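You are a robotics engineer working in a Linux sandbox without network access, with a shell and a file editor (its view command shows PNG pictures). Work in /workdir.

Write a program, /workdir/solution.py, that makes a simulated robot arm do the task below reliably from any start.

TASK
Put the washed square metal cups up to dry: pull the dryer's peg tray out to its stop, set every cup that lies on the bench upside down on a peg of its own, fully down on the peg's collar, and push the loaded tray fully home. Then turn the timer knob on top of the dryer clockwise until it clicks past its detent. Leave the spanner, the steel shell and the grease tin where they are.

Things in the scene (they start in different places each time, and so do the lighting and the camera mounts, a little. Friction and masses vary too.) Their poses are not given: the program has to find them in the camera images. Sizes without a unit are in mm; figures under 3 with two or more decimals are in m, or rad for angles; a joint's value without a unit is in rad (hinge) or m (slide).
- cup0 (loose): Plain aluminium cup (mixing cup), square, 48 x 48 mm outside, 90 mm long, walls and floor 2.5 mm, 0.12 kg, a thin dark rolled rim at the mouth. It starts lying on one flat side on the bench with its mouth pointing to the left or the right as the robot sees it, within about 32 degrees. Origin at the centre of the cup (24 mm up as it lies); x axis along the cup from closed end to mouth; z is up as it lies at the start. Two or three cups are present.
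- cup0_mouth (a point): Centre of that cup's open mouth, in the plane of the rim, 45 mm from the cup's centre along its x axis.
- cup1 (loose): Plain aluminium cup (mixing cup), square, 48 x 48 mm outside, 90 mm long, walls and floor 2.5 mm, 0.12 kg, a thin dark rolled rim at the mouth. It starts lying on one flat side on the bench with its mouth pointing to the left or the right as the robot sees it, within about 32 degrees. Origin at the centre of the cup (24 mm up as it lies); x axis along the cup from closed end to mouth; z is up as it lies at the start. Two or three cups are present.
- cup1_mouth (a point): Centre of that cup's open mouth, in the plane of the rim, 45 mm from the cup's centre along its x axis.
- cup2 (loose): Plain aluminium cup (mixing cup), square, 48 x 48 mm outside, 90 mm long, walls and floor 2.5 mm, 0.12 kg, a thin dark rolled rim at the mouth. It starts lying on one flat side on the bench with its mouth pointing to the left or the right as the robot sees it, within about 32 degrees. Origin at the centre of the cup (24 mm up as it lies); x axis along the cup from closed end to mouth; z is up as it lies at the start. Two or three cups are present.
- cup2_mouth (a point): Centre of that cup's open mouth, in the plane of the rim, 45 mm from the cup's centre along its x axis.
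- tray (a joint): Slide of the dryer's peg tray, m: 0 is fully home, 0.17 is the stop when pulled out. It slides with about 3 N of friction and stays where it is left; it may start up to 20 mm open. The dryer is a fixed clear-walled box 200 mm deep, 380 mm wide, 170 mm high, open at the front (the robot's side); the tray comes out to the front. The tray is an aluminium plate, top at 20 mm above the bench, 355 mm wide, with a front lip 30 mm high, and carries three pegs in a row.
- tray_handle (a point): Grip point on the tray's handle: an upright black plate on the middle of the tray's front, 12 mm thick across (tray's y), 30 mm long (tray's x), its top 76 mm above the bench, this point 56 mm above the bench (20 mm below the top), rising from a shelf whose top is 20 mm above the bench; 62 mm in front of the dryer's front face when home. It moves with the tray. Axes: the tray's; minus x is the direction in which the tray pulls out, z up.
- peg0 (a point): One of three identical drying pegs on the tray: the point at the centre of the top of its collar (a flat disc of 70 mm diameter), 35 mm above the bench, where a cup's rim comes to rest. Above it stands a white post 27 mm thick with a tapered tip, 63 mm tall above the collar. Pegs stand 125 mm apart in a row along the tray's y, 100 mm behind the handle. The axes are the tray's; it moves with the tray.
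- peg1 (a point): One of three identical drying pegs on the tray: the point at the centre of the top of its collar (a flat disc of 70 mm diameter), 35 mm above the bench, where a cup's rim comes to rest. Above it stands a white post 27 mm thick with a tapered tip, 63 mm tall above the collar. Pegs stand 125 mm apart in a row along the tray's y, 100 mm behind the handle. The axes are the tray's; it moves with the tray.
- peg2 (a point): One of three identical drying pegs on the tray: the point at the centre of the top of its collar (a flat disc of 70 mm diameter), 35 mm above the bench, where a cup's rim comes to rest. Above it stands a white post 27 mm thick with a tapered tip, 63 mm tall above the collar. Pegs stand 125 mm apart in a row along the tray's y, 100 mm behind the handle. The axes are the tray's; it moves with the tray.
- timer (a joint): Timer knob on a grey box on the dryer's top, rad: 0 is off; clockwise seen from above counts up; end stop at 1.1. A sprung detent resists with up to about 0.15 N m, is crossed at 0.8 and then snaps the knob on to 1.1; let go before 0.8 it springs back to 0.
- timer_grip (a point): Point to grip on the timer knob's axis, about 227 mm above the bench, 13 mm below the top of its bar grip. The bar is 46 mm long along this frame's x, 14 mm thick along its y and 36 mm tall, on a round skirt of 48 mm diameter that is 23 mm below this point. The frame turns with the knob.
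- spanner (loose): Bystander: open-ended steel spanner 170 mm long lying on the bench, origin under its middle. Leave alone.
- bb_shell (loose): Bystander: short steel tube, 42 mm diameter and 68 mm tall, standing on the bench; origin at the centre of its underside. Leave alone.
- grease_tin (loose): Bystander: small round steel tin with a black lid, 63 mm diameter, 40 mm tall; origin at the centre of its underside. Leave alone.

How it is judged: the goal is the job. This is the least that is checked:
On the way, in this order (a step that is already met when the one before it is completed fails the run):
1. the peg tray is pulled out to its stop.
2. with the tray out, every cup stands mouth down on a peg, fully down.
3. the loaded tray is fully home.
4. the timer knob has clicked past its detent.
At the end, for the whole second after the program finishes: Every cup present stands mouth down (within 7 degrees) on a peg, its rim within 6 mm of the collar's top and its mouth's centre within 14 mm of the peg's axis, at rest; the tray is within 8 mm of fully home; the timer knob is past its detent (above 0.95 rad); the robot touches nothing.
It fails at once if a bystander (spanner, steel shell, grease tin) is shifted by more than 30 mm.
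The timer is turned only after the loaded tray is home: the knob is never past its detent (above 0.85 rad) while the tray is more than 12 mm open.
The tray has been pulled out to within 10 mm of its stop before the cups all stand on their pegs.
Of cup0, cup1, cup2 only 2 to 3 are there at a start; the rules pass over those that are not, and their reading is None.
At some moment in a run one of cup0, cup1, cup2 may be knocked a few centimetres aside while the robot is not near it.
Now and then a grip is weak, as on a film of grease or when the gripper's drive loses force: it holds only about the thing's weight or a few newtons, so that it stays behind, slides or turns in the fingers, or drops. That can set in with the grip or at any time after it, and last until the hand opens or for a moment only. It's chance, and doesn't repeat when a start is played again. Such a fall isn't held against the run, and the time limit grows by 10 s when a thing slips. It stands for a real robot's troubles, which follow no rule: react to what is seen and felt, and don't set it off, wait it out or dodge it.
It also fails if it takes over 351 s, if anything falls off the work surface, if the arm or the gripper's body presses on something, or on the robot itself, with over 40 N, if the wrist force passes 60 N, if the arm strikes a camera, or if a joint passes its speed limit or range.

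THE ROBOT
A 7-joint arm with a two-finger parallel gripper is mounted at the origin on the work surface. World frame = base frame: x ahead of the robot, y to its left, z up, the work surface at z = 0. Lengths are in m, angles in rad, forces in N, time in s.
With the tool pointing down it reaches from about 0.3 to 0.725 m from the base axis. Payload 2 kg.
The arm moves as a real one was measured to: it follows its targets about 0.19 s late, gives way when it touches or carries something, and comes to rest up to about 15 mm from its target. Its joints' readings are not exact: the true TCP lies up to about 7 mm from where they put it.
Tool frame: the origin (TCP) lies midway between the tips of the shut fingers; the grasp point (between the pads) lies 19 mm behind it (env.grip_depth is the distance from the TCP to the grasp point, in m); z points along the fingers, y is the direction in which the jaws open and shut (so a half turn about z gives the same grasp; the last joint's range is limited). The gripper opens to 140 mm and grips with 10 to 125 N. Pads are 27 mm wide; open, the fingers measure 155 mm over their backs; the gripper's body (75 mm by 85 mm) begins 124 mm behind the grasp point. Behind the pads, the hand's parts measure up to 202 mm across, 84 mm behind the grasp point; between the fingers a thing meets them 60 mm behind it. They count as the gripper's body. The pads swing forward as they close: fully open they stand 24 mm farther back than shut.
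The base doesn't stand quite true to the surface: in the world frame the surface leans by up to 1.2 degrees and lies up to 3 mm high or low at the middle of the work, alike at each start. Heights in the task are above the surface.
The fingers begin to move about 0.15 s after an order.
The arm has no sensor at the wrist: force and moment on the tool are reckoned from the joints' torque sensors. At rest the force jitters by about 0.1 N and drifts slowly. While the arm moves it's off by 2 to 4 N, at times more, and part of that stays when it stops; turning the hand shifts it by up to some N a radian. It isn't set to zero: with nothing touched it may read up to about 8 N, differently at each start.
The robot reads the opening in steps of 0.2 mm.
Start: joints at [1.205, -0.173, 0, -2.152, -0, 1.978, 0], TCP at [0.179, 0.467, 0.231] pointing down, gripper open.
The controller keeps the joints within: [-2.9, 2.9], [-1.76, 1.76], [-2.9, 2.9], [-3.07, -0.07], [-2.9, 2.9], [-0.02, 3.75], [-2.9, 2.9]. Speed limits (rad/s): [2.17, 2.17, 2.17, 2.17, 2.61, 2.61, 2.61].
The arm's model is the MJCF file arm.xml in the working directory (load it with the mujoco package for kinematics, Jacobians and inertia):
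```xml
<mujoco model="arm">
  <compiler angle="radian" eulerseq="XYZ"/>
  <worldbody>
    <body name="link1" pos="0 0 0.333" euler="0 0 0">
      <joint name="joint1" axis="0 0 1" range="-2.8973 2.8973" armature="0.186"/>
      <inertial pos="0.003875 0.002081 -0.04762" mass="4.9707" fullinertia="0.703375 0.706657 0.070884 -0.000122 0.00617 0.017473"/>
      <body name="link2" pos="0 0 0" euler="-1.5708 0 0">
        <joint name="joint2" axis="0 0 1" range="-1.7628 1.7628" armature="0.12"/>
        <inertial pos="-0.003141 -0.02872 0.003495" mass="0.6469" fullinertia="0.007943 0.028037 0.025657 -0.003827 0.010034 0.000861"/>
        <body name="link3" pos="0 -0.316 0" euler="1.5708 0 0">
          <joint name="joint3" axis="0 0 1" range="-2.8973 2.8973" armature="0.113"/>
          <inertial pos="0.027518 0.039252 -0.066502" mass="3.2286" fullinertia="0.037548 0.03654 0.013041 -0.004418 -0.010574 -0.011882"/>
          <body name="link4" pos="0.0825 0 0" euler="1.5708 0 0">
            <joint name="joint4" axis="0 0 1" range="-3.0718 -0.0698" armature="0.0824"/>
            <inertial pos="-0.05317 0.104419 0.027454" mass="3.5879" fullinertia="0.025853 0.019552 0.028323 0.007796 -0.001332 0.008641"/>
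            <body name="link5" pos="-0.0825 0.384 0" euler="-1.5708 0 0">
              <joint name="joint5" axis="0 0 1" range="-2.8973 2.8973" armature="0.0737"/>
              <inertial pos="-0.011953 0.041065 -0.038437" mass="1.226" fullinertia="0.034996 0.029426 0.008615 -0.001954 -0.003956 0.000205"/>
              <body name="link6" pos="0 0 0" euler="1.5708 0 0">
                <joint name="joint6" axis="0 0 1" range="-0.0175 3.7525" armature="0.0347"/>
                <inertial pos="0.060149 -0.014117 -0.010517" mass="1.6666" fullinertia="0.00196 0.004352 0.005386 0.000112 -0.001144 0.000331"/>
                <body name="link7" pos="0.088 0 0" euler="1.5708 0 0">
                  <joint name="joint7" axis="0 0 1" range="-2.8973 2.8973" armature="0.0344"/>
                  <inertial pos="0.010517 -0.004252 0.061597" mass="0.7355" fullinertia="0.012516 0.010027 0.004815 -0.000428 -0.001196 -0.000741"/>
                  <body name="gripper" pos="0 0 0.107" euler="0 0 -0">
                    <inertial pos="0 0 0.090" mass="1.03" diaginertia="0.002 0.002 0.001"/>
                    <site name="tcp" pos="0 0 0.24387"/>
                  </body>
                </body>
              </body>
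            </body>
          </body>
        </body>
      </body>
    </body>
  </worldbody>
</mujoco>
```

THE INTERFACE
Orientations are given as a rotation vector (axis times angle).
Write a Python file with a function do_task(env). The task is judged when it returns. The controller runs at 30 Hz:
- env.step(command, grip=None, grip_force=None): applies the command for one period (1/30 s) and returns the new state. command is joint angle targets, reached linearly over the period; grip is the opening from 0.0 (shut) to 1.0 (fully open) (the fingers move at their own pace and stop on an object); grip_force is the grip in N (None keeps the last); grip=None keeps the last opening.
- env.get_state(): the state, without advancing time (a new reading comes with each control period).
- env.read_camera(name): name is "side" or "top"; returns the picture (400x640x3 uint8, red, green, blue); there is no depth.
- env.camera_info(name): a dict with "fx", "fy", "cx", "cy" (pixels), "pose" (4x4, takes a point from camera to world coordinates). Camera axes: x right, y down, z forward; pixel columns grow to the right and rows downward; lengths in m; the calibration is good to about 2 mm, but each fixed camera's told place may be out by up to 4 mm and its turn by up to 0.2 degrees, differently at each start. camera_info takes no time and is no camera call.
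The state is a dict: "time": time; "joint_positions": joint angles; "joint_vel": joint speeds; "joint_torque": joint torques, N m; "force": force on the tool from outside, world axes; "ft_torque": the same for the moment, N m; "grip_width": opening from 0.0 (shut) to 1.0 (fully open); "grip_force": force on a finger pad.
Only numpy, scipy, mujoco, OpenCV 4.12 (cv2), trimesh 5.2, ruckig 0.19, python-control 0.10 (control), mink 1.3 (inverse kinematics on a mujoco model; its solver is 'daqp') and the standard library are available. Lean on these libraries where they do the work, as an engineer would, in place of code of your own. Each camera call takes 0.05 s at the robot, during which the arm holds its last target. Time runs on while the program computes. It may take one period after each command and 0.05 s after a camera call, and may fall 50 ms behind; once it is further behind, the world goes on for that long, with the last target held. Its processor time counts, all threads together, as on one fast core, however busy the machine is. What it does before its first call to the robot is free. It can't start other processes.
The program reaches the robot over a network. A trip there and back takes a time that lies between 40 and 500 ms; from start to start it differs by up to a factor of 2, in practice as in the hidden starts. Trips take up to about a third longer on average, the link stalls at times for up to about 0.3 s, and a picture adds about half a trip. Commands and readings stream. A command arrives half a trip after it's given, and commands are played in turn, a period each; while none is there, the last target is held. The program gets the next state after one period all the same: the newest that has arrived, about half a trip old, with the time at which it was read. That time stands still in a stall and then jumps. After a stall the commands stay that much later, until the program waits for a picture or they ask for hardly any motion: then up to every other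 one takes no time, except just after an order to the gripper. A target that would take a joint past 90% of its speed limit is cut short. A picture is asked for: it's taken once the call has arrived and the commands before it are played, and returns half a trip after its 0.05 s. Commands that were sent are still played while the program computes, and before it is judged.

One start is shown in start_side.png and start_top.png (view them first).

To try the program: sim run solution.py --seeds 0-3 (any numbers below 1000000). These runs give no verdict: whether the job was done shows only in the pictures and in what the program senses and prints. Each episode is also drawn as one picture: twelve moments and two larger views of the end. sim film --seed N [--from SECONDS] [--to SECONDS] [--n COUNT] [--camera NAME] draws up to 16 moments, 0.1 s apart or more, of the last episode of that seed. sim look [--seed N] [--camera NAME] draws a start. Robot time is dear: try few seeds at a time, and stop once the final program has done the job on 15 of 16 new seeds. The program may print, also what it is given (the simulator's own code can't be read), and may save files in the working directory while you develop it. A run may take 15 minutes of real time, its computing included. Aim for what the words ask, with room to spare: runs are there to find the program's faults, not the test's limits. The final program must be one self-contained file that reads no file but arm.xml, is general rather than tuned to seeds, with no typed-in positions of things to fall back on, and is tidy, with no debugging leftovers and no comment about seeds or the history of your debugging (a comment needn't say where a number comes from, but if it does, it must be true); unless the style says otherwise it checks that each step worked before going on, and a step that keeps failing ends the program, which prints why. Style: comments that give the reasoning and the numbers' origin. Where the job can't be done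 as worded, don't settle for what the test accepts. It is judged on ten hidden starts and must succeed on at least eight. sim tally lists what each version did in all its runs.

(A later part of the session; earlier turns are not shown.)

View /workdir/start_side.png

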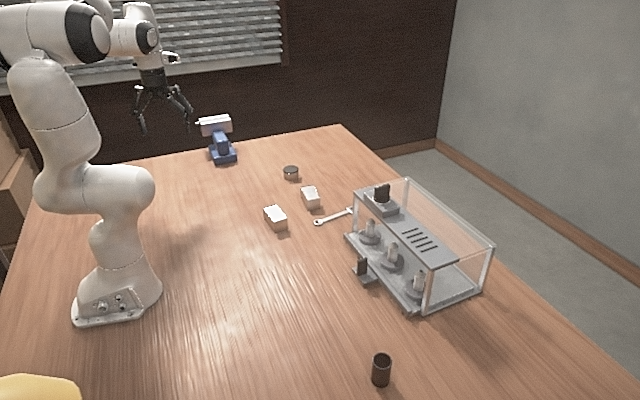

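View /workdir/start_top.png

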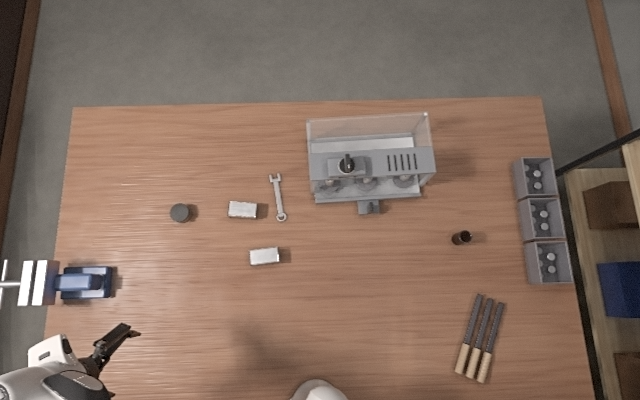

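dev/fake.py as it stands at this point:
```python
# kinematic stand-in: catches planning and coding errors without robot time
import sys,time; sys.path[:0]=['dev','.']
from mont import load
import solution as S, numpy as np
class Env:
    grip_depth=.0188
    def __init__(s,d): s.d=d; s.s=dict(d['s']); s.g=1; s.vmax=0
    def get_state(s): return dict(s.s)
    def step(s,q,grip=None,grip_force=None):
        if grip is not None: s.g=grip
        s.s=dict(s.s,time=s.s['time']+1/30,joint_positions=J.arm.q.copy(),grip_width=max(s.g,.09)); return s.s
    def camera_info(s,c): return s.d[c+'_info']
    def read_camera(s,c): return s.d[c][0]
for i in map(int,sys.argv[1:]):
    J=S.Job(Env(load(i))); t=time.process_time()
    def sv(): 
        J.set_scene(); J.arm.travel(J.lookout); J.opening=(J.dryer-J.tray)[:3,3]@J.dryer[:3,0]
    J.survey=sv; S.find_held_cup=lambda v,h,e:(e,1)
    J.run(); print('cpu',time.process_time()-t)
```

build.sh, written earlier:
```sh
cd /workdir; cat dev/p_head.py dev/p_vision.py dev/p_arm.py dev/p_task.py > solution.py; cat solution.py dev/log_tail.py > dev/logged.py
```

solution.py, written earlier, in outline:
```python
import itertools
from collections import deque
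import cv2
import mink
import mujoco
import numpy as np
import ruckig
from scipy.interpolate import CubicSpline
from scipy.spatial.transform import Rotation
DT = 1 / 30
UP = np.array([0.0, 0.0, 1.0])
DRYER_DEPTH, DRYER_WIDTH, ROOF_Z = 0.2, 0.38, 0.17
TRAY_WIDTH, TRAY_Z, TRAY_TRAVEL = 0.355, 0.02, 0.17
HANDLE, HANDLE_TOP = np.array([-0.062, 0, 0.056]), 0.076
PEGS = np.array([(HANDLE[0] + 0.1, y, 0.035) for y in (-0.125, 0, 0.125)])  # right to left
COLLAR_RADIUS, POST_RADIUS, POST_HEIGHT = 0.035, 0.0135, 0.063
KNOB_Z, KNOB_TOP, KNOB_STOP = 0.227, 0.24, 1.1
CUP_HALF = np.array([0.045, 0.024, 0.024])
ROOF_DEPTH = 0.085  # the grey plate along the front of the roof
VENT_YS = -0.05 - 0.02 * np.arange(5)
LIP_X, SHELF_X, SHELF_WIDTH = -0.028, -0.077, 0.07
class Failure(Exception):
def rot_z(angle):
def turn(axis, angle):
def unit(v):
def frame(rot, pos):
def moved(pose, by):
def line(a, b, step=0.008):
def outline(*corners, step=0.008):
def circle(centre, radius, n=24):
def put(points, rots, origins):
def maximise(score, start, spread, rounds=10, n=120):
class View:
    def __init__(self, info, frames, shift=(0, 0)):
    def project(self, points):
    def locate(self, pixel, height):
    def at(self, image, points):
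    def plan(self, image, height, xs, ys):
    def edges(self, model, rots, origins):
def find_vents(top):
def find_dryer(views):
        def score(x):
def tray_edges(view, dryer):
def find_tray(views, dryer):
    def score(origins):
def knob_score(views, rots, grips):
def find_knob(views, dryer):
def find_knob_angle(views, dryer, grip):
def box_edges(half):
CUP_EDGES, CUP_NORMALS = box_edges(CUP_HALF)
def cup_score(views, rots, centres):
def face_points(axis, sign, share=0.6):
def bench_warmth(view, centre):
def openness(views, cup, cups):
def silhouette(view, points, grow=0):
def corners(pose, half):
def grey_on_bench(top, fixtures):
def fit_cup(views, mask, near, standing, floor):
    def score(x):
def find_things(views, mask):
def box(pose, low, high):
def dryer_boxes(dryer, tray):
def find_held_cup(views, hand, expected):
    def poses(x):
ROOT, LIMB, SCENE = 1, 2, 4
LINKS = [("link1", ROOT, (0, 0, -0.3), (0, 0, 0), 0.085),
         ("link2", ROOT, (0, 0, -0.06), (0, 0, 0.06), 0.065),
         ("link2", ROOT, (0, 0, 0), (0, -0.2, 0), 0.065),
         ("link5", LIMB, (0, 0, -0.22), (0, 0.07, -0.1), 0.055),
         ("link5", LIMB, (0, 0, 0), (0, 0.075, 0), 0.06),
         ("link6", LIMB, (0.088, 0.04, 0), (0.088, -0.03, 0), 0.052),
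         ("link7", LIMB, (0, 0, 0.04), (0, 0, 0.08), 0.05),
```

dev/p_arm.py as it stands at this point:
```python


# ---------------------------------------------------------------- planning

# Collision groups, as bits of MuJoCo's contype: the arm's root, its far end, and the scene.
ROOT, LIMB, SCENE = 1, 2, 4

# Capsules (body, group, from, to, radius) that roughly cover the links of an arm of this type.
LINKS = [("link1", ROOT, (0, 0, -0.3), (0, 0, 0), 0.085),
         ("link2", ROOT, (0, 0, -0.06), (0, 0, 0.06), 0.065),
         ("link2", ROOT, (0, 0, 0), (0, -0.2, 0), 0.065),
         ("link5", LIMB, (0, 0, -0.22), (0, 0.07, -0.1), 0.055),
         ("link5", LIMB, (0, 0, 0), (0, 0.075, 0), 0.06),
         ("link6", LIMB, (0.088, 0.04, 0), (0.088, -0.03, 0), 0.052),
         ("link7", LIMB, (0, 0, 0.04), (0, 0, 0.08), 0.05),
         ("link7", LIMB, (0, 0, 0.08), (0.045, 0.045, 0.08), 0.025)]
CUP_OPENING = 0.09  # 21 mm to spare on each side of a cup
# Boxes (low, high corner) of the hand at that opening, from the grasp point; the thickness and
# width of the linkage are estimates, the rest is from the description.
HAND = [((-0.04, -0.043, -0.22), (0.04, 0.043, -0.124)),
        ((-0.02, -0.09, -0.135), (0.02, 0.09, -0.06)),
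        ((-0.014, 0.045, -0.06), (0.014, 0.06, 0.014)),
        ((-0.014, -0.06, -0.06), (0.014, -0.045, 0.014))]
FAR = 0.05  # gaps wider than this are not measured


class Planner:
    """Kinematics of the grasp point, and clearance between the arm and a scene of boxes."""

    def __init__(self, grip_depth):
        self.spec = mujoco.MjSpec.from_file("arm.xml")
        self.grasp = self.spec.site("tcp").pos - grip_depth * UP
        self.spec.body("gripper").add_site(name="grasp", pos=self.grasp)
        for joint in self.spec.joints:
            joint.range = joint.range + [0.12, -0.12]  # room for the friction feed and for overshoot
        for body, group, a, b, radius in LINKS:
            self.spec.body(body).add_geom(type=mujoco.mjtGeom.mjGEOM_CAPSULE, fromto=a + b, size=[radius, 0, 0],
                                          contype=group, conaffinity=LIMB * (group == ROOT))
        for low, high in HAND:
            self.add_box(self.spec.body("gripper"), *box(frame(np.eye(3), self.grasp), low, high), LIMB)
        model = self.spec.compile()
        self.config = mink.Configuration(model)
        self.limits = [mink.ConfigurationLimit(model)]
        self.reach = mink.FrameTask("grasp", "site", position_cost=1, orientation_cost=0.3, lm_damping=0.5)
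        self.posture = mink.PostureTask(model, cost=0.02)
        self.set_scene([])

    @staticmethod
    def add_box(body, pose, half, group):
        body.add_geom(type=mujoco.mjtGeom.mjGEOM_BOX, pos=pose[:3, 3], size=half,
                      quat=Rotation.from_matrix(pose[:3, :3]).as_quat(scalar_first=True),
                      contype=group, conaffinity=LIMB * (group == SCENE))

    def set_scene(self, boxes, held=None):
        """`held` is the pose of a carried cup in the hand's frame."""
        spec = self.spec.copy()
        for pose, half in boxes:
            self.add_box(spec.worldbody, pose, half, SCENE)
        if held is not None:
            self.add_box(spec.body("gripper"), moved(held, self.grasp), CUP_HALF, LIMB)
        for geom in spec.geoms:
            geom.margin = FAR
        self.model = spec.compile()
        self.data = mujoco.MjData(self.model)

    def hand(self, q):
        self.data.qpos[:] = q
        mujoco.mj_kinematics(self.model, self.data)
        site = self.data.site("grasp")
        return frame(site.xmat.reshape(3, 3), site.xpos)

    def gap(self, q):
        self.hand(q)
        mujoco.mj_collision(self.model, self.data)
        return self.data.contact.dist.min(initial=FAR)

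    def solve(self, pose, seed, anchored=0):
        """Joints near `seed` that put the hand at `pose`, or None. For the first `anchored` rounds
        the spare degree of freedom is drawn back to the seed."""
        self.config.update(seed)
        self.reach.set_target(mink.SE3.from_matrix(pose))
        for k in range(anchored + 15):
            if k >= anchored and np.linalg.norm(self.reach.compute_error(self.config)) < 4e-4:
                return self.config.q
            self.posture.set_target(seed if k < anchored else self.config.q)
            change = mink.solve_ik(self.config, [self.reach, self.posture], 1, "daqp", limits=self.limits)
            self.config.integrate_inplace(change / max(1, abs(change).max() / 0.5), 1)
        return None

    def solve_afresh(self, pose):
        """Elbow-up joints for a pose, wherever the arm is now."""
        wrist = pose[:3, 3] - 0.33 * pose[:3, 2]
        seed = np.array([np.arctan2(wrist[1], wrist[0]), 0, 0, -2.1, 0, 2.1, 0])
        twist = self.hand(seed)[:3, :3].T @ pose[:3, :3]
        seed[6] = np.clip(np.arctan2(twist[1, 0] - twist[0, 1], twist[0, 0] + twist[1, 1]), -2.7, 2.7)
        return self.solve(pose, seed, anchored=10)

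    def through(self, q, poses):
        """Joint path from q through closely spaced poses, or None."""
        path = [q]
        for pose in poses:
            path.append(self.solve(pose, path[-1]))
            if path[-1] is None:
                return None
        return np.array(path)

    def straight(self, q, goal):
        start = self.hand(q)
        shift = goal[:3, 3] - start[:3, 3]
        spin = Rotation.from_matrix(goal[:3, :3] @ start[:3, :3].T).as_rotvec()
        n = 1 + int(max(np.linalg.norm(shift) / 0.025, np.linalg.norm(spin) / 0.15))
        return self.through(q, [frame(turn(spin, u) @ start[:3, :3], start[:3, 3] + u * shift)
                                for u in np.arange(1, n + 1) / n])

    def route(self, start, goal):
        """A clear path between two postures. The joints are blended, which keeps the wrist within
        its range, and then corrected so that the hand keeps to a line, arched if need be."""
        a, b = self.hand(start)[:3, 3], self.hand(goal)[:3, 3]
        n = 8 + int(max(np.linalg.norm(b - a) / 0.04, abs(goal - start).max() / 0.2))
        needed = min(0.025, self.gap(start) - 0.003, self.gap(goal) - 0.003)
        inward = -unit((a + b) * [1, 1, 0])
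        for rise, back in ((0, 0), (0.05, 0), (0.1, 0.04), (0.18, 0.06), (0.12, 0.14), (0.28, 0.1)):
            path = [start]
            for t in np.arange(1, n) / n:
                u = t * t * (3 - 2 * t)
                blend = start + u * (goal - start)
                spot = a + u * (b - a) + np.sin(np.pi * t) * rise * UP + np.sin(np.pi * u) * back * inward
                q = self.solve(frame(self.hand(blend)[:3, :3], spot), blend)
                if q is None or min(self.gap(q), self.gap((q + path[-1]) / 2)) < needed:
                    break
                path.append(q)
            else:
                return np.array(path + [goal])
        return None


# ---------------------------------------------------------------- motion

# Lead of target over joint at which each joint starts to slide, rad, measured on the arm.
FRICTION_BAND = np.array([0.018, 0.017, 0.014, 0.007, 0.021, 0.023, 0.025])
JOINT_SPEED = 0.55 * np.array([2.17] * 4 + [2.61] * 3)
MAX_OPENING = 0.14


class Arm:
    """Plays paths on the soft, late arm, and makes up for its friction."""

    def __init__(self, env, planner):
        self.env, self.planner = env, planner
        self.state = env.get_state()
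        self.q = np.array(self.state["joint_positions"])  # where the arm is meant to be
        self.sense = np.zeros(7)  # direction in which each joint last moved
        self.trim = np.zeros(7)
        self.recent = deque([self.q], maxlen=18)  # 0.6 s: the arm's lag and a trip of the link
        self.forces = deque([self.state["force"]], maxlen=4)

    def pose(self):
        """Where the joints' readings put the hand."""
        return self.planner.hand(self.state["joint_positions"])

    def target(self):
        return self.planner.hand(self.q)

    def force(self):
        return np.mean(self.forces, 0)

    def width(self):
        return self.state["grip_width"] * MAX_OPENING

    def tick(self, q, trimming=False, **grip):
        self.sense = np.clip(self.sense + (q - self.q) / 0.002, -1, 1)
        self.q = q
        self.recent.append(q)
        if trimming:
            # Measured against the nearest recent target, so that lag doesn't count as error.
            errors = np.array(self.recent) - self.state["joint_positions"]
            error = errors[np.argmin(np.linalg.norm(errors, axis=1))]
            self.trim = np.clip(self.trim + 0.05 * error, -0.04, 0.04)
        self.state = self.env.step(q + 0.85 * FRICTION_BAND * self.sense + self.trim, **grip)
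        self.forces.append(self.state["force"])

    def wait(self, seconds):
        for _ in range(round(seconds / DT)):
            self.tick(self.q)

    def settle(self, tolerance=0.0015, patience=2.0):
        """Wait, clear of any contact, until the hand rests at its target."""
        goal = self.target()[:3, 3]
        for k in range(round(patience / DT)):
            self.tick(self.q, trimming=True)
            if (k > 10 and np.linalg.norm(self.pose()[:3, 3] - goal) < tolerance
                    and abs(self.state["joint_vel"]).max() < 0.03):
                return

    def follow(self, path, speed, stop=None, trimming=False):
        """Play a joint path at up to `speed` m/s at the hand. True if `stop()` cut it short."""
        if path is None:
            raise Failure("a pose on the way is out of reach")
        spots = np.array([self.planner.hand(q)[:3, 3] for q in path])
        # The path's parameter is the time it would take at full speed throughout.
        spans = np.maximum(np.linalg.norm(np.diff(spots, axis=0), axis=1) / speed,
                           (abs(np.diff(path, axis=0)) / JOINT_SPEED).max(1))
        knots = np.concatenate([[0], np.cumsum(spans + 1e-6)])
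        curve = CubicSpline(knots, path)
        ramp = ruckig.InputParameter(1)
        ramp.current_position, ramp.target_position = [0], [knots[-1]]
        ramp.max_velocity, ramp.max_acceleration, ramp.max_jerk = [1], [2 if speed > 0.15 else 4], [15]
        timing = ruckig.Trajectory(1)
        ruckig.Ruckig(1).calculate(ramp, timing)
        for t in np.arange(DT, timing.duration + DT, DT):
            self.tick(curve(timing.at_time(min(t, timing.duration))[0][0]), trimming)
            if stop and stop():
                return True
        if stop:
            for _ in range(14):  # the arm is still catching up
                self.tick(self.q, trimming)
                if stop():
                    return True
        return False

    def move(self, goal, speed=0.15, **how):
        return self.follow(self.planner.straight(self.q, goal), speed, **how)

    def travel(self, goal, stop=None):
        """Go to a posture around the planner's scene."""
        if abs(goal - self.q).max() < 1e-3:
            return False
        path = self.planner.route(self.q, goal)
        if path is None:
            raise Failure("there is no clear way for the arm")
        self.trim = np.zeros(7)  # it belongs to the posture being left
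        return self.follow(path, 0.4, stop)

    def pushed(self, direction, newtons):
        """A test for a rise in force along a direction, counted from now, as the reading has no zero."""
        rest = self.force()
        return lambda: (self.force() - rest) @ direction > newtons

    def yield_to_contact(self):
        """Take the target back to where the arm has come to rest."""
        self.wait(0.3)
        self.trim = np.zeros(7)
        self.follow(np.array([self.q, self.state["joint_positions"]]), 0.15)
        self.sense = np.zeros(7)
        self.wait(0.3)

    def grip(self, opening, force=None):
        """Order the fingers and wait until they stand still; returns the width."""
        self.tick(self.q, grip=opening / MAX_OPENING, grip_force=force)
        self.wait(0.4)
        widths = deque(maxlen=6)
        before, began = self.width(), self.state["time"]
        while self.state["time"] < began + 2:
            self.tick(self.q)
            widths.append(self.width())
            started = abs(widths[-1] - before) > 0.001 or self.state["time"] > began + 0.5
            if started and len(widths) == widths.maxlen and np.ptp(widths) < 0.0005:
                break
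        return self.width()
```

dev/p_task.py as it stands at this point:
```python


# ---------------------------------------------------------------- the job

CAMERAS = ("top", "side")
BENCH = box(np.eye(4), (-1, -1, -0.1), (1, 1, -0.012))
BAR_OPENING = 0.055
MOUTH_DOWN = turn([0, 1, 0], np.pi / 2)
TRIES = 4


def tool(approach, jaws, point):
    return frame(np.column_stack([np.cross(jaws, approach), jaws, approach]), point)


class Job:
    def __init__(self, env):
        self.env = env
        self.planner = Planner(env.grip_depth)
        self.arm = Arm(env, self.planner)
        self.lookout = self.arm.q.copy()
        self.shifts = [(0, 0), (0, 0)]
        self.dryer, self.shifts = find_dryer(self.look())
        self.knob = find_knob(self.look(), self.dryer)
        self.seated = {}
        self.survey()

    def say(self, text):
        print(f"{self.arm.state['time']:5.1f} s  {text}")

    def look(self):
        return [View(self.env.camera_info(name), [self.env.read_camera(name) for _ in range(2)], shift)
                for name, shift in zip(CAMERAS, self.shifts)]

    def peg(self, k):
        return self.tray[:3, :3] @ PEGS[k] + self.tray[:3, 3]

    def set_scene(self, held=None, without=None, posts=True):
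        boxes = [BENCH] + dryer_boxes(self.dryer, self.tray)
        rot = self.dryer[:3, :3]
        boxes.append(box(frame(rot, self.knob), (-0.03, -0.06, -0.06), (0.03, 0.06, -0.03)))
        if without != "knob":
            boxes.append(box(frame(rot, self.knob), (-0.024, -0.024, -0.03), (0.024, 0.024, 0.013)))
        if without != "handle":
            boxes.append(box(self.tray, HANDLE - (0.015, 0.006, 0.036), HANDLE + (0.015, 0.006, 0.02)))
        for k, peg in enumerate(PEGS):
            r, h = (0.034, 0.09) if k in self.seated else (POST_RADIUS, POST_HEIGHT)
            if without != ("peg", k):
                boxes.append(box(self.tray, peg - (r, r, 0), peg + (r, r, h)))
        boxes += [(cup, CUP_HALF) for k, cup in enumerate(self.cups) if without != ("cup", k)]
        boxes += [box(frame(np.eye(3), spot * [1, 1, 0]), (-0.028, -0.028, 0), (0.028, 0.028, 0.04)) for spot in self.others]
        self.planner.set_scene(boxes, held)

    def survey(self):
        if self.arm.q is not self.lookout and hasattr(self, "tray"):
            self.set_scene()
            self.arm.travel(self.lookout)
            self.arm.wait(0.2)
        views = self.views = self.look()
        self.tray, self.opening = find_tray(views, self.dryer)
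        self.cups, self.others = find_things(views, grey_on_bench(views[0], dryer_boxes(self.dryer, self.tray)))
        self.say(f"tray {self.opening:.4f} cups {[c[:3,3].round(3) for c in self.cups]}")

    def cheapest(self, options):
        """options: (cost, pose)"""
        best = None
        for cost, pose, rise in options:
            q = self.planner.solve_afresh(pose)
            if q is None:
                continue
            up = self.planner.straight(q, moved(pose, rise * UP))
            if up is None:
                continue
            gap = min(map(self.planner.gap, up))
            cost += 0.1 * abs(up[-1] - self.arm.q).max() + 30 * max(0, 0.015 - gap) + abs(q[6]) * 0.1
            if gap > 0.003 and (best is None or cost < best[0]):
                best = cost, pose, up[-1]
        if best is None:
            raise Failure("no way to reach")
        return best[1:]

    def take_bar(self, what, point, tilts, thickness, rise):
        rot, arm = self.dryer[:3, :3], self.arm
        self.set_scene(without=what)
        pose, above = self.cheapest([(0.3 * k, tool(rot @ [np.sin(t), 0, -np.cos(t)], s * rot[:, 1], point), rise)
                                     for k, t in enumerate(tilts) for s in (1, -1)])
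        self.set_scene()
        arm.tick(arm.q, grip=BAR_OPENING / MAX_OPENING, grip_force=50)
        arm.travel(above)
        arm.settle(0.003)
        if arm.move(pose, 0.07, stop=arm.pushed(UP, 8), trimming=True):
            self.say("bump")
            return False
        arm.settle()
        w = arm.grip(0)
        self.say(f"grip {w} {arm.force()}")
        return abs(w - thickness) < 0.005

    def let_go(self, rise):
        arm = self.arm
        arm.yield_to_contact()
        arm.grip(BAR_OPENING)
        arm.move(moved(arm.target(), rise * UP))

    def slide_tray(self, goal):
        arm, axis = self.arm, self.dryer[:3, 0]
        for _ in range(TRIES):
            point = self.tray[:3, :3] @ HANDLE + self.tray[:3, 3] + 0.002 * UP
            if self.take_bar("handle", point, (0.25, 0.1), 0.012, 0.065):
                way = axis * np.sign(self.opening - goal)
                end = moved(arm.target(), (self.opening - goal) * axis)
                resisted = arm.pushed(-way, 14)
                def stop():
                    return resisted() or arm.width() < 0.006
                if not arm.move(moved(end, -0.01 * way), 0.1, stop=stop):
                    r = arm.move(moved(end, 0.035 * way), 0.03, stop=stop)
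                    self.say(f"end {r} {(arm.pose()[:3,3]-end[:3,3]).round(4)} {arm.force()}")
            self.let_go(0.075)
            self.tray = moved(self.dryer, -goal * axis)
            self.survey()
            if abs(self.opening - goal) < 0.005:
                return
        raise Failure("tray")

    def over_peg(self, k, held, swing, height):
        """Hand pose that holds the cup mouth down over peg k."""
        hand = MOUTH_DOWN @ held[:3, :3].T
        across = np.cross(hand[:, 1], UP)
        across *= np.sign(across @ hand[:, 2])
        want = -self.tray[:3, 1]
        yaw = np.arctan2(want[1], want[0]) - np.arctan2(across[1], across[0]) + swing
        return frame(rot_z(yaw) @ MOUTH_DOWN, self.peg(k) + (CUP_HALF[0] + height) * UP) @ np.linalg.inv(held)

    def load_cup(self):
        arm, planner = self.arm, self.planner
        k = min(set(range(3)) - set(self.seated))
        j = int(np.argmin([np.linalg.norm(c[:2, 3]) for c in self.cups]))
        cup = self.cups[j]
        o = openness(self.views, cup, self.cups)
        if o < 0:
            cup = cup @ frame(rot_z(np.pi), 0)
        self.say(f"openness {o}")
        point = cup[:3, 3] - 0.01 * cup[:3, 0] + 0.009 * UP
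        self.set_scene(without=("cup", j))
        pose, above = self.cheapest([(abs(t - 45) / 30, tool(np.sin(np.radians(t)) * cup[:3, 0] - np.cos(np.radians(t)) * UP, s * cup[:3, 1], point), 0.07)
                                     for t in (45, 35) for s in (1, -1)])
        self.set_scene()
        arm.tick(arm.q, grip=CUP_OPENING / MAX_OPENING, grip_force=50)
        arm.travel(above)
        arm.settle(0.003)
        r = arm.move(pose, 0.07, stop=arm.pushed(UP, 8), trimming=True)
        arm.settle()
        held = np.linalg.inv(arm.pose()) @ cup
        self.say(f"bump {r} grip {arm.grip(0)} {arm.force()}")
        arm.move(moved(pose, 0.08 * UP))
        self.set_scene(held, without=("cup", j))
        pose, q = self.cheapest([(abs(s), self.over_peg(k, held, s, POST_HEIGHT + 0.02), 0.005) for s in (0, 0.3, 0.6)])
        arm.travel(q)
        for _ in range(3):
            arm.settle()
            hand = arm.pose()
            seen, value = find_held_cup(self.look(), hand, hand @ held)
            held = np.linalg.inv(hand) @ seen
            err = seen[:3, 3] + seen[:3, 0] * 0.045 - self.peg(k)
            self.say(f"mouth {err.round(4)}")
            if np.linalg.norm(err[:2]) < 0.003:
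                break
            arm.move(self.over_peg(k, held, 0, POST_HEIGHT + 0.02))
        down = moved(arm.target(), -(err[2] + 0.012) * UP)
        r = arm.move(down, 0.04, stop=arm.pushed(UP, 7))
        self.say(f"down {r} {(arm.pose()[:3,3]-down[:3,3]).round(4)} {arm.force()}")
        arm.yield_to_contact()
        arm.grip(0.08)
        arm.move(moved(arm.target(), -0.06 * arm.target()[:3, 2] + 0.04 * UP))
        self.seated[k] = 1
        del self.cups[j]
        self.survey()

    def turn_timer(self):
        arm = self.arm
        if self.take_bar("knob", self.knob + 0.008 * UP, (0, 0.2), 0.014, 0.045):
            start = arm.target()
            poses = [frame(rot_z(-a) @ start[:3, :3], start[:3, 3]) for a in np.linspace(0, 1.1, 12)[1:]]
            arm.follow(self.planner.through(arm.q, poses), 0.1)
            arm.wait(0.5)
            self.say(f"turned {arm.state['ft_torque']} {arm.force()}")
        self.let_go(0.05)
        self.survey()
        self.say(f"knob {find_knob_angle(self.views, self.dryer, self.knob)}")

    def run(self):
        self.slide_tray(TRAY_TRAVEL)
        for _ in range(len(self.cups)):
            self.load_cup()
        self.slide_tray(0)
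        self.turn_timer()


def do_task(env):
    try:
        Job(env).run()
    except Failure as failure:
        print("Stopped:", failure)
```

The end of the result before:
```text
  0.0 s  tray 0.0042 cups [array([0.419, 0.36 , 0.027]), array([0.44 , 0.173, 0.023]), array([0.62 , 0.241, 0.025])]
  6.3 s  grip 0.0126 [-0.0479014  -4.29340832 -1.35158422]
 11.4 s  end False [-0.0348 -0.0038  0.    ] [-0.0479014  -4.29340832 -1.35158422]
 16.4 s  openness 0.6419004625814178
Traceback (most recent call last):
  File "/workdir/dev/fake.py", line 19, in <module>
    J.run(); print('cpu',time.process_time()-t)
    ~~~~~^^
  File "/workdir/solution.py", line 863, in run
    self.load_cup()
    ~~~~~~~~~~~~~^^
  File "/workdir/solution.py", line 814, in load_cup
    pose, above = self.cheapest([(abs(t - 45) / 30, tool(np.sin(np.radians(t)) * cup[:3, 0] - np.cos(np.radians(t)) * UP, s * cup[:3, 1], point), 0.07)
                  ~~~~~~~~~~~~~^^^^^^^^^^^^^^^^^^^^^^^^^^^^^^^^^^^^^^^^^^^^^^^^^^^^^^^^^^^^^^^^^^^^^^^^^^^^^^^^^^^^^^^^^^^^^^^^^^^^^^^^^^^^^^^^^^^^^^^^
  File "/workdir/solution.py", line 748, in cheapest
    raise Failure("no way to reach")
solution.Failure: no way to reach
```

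```bash
cd /workdir; cat > dev/dbg.py <<'E'
import sys,time; sys.path[:0]=['dev','.']
from solution import *
P=Planner(.0188)
for z,p in(((0,1,-1),(.44,.17,.033)),((0,-1,-1),(.44,.17,.033)),((-.5,.85,-1),(.42,.15,.033)),((.5,.85,-1),(.42,.15,.033)),((.5,-.85,-1),(.42,.15,.033)),((-.5,-.85,-1),(.62,.28,.033)),((-.5,.85,-1),(.62,.28,.033)),((0,-1,-1),(.53,-.35,.1))):
  for s in(1,-1):
    z=unit(np.array(z,float));y=s*unit(np.cross(z,UP));t=time.process_time()
    q=P.solve_afresh(tool(z,y,p)); print(z.round(1),p,None if q is None else (q.round(2),P.gap(q)),P.config.q.round(2),np.linalg.norm(P.reach.compute_error(P.config)).round(4),round(time.process_time()-t,3))
E
python dev/dbg.py
```

```text
[ 0.   0.7 -0.7] (0.44, 0.17, 0.033) (array([-0.2 ,  0.21,  0.16, -2.48,  1.1 ,  2.27, -2.52]), np.float64(0.05)) [-0.2   0.21  0.16 -2.48  1.1   2.27 -2.52] 0.0 0.002
[ 0.   0.7 -0.7] (0.44, 0.17, 0.033) (array([-0.2 ,  0.21,  0.16, -2.48,  1.1 ,  2.27,  0.62]), np.float64(0.05)) [-0.2   0.21  0.16 -2.48  1.1   2.27  0.62] 0.0 0.001
[ 0.  -0.7 -0.7] (0.44, 0.17, 0.033) (array([ 0.89,  0.51, -0.18, -1.97, -0.5 ,  1.87,  2.58]), np.float64(0.05)) [ 0.89  0.51 -0.18 -1.97 -0.5   1.87  2.58] 0.0001 0.001
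[ 0.  -0.7 -0.7] (0.44, 0.17, 0.033) (array([ 0.89,  0.51, -0.18, -1.97, -0.5 ,  1.87, -0.56]), np.float64(0.05)) [ 0.89  0.51 -0.18 -1.97 -0.5   1.87 -0.56] 0.0001 0.001
[-0.4  0.6 -0.7] (0.42, 0.15, 0.033) (array([-0.22,  0.38,  0.17, -2.19,  0.63,  1.99, -2.58]), np.float64(0.05)) [-0.22  0.38  0.17 -2.19  0.63  1.99 -2.58] 0.0001 0.001
[-0.4  0.6 -0.7] (0.42, 0.15, 0.033) (array([-0.22,  0.38,  0.17, -2.19,  0.63,  1.99,  0.56]), np.float64(0.05)) [-0.22  0.38  0.17 -2.19  0.63  1.99  0.56] 0.0001 0.001
[ 0.4  0.6 -0.7] (0.42, 0.15, 0.033) (array([-0.05, -0.02,  0.11, -2.79,  1.76,  2.51, -2.61]), np.float64(0.05)) [-0.05 -0.02  0.11 -2.79  1.76  2.51 -2.61] 0.0001 0.001
[ 0.4  0.6 -0.7] (0.42, 0.15, 0.033) (array([-0.05, -0.02,  0.11, -2.79,  1.76,  2.51,  0.53]), np.float64(0.05)) [-0.05 -0.02  0.11 -2.79  1.76  2.51  0.53] 0.0001 0.001
[ 0.4 -0.6 -0.7] (0.42, 0.15, 0.033) (array([ 0.93,  0.23, -0.16, -2.44, -0.93,  2.18,  2.55]), np.float64(0.05)) [ 0.93  0.23 -0.16 -2.44 -0.93  2.18  2.55] 0.0003 0.001
[ 0.4 -0.6 -0.7] (0.42, 0.15, 0.033) (array([ 0.93,  0.23, -0.16, -2.44, -0.93,  2.18, -0.59]), np.float64(0.05)) [ 0.93  0.23 -0.16 -2.44 -0.93  2.18 -0.59] 0.0003 0.001
[-0.4 -0.6 -0.7] (0.62, 0.28, 0.033) None [ 0.66  1.37 -0.25 -0.37 -0.13  1.19  2.59] 0.1606 0.002
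[-0.4 -0.6 -0.7] (0.62, 0.28, 0.033) None [ 0.66  1.37 -0.25 -0.37 -0.13  1.19 -0.55] 0.1606 0.002
[-0.4  0.6 -0.7] (0.62, 0.28, 0.033) (array([-0.08,  0.94,  0.29, -1.27,  0.49,  1.82, -2.18]), np.float64(0.05)) [-0.08  0.94  0.29 -1.27  0.49  1.82 -2.18] 0.0001 0.001
[-0.4  0.6 -0.7] (0.62, 0.28, 0.033) (array([-0.08,  0.94,  0.29, -1.27,  0.49,  1.82,  0.97]), np.float64(0.05)) [-0.08  0.94  0.29 -1.27  0.49  1.82  0.97] 0.0001 0.001
[ 0.  -0.7 -0.7] (0.53, -0.35, 0.1) (array([-0.1 ,  0.3 , -0.23, -2.16, -1.11,  2.37,  2.13]), np.float64(0.05)) [-0.1   0.3  -0.23 -2.16 -1.11  2.37  2.13] 0.0 0.001
[ 0.  -0.7 -0.7] (0.53, -0.35, 0.1) (array([-0.1 ,  0.3 , -0.23, -2.16, -1.11,  2.37, -1.01]), np.float64(0.05)) [-0.1   0.3  -0.23 -2.16 -1.11  2.37 -1.01] 0.0 0.001
```

```bash
cd /workdir; cat > dev/dbg.py <<'E'
import sys,time; sys.path[:0]=['dev','.']
import solution as S
o=S.Planner.gap
def g(s,q):
    r=o(s,q)
    if r<.003: c=s.data.contact; k=c.dist.argmin(); print(q.round(2),c.geom[k],c.dist[k],s.data.geom_xpos[c.geom[k]].round(2),s.model.geom_size[c.geom[k]].round(3))
    return r
S.Planner.gap=g
sys.argv=['',0]
exec(open('dev/fake.py').read())
E
python dev/dbg.py 2>&1 | head -30
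```

```text
  0.0 s  tray 0.0042 cups [array([0.419, 0.36 , 0.027]), array([0.44 , 0.173, 0.023]), array([0.62 , 0.241, 0.025])]
  6.3 s  grip 0.0126 [-0.0479014  -4.29340832 -1.35158422]
 11.4 s  end False [-0.0348 -0.0038  0.    ] [-0.0479014  -4.29340832 -1.35158422]
 16.4 s  openness 0.6419004625814178
[-0.23  0.23  0.17 -2.44  1.03  2.23  0.62] [ 2 21] -0.16086323256848375 [[ 0.56 -0.16  0.01]
 [ 0.45  0.04  0.15]] [[0.099 0.178 0.018]
 [0.04  0.043 0.048]]
[-0.23  0.17  0.17 -2.45  1.    2.2   0.67] [ 2 21] -0.18358923880538164 [[ 0.56 -0.16  0.01]
 [ 0.45  0.04  0.18]] [[0.099 0.178 0.018]
 [0.04  0.043 0.048]]
[-0.23  0.23  0.17 -2.44  1.03  2.23 -2.52] [ 2 21] -0.16086323256848342 [[ 0.56 -0.16  0.01]
 [ 0.45  0.04  0.15]] [[0.099 0.178 0.018]
 [0.04  0.043 0.048]]
[-0.23  0.17  0.17 -2.45  1.    2.2  -2.48] [ 2 21] -0.18358923880538128 [[ 0.56 -0.16  0.01]
 [ 0.45  0.04  0.18]] [[0.099 0.178 0.018]
 [0.04  0.043 0.048]]
[-0.08  0.14  0.14 -2.49  0.94  2.38  0.79] [ 2 21] -0.16050150623901735 [[ 0.56 -0.16  0.01]
 [ 0.45  0.06  0.17]] [[0.099 0.178 0.018]
 [0.04  0.043 0.048]]
[-0.08  0.14  0.14 -2.49  0.94  2.38 -2.35] [ 2 21] -0.16050150623901735 [[ 0.56 -0.16  0.01]
 [ 0.45  0.06  0.17]] [[0.099 0.178 0.018]
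 [0.04  0.043 0.048]]
Traceback (most recent call last):
  File "/workdir/dev/dbg.py", line 10, in <module>
    exec(open('dev/fake.py').read())
    ~~~~^^^^^^^^^^^^^^^^^^^^^^^^^^^^
  File "<string>", line 19, in <module>
  File "/workdir/solution.py", line 863, in run
    self.load_cup()
    ~~~~~~~~~~~~~^^
```

```bash
cd /workdir; python - <<'E'
s=open('dev/p_arm.py').read()
a=s.index('    @staticmethod');b=s.index('    def set_scene')
s=s[:a]+'''    @staticmethod
    def add_to_hand(spec, pose, half):
        """As a mesh, because MuJoCo's box-to-box test gives false depths with a wide margin."""
        mesh = spec.add_mesh(name=f"box{len(spec.meshes)}", uservert=corners(pose, half).ravel())
        spec.body("gripper").add_geom(type=mujoco.mjtGeom.mjGEOM_MESH, meshname=mesh.name,
                                      contype=LIMB, conaffinity=0)

'''+s[b:]
s=s.replace('self.add_box(self.spec.body("gripper"), *box(frame(np.eye(3), self.grasp), low, high), LIMB)','self.add_to_hand(self.spec, *box(frame(np.eye(3), self.grasp), low, high))')
s=s.replace('''            self.add_box(spec.worldbody, pose, half, SCENE)
''','''            spec.worldbody.add_geom(type=mujoco.mjtGeom.mjGEOM_BOX, pos=pose[:3, 3], size=half,
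                                    quat=Rotation.from_matrix(pose[:3, :3]).as_quat(scalar_first=True),
                                    contype=SCENE, conaffinity=LIMB)
''')
s=s.replace('self.add_box(spec.body("gripper"), moved(held, self.grasp), CUP_HALF, LIMB)','self.add_to_hand(spec, moved(held, self.grasp), CUP_HALF)')
open('dev/p_arm.py','w').write(s)
E
sed -i 's/for t in (45, 35) for/for t in (45, 35, 25) for/' dev/p_task.py
sh dev/build.sh; python dev/fake.py 0 1 2>&1 | tail -60;  python dev/fake.py $(seq 2 19) 2>&1 | grep -E "cpu|Fail"
```

```text
  0.0 s  tray 0.0042 cups [array([0.419, 0.36 , 0.027]), array([0.44 , 0.173, 0.023]), array([0.62 , 0.241, 0.025])]
  6.3 s  grip 0.0126 [-0.0479014  -4.29340832 -1.35158422]
 11.4 s  end False [-0.0348 -0.0038  0.    ] [-0.0479014  -4.29340832 -1.35158422]
 16.4 s  openness 0.6419004625814178
 22.0 s  bump False grip 0.0126 [-0.0479014  -4.29340832 -1.35158422]
 25.5 s  mouth [-0.     0.     0.088]
 29.0 s  down False [-0.  0.  0.] [-0.0479014  -4.29340832 -1.35158422]
 34.4 s  openness -0.8078661771769314
 40.2 s  bump False grip 0.0126 [-0.0479014  -4.29340832 -1.35158422]
 44.3 s  mouth [-0.     0.     0.088]
 47.8 s  down False [-0. -0.  0.] [-0.0479014  -4.29340832 -1.35158422]
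 52.9 s  openness 0.7657447535442938
 58.7 s  bump False grip 0.0126 [-0.0479014  -4.29340832 -1.35158422]
 62.1 s  mouth [-0.    -0.     0.088]
 65.6 s  down False [-0. -0.  0.] [-0.0479014  -4.29340832 -1.35158422]
 76.8 s  grip 0.0126 [-0.0479014  -4.29340832 -1.35158422]
 81.9 s  end False [ 0.0348  0.0038 -0.    ] [-0.0479014  -4.29340832 -1.35158422]
 93.1 s  grip 0.0126 [-0.0479014  -4.29340832 -1.35158422]
 94.8 s  turned [-0.19663327  0.06159755 -0.20920751] [-0.0479014  -4.29340832 -1.35158422]
 99.9 s  knob -1.1102230246251565e-16
cpu 1.02453677
  0.0 s  tray 0.0160 cups [array([0.47 , 0.361, 0.027]), array([0.595, 0.274, 0.024])]
  6.4 s  grip 0.0126 [ 2.58632393  3.11727257 -5.10318613]
 11.3 s  end False [-0.0348  0.0041 -0.    ] [ 2.58632393  3.11727257 -5.10318613]
 16.3 s  openness 0.28375011196439726
 21.7 s  bump False grip 0.0126 [ 2.58632393  3.11727257 -5.10318613]
 25.5 s  mouth [-0.     0.     0.088]
 29.0 s  down False [-0.  0.  0.] [ 2.58632393  3.11727257 -5.10318613]
 34.5 s  openness -0.3987833420521649
 40.1 s  bump False grip 0.0126 [ 2.58632393  3.11727257 -5.10318613]
 44.4 s  mouth [-0.     0.     0.088]
 47.9 s  down False [-0. -0.  0.] [ 2.58632393  3.11727257 -5.10318613]
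 59.3 s  grip 0.0126 [ 2.58632393  3.11727257 -5.10318613]
 64.4 s  end False [ 0.0348 -0.0041 -0.    ] [ 2.58632393  3.11727257 -5.10318613]
 75.9 s  grip 0.0126 [ 2.58632393  3.11727257 -5.10318613]
 77.7 s  turned [ 0.37234305 -0.6490186  -0.20901554] [ 2.58632393  3.11727257 -5.10318613]
 83.0 s  knob -0.0200000000000001
cpu 0.9088933249999993
cpu 1.3481642450000002
cpu 0.91614839
cpu 1.1589066
cpu 1.2281586989999997
cpu 1.2225210769999997
cpu 1.213326791
cpu 1.2327255520000016
cpu 1.2137218240000003
cpu 1.238539450000001
    J.run(); print('cpu',time.process_time()-t)
    raise Failure("a pose on the way is out of reach")
solution.Failure: a pose on the way is out of reach
```

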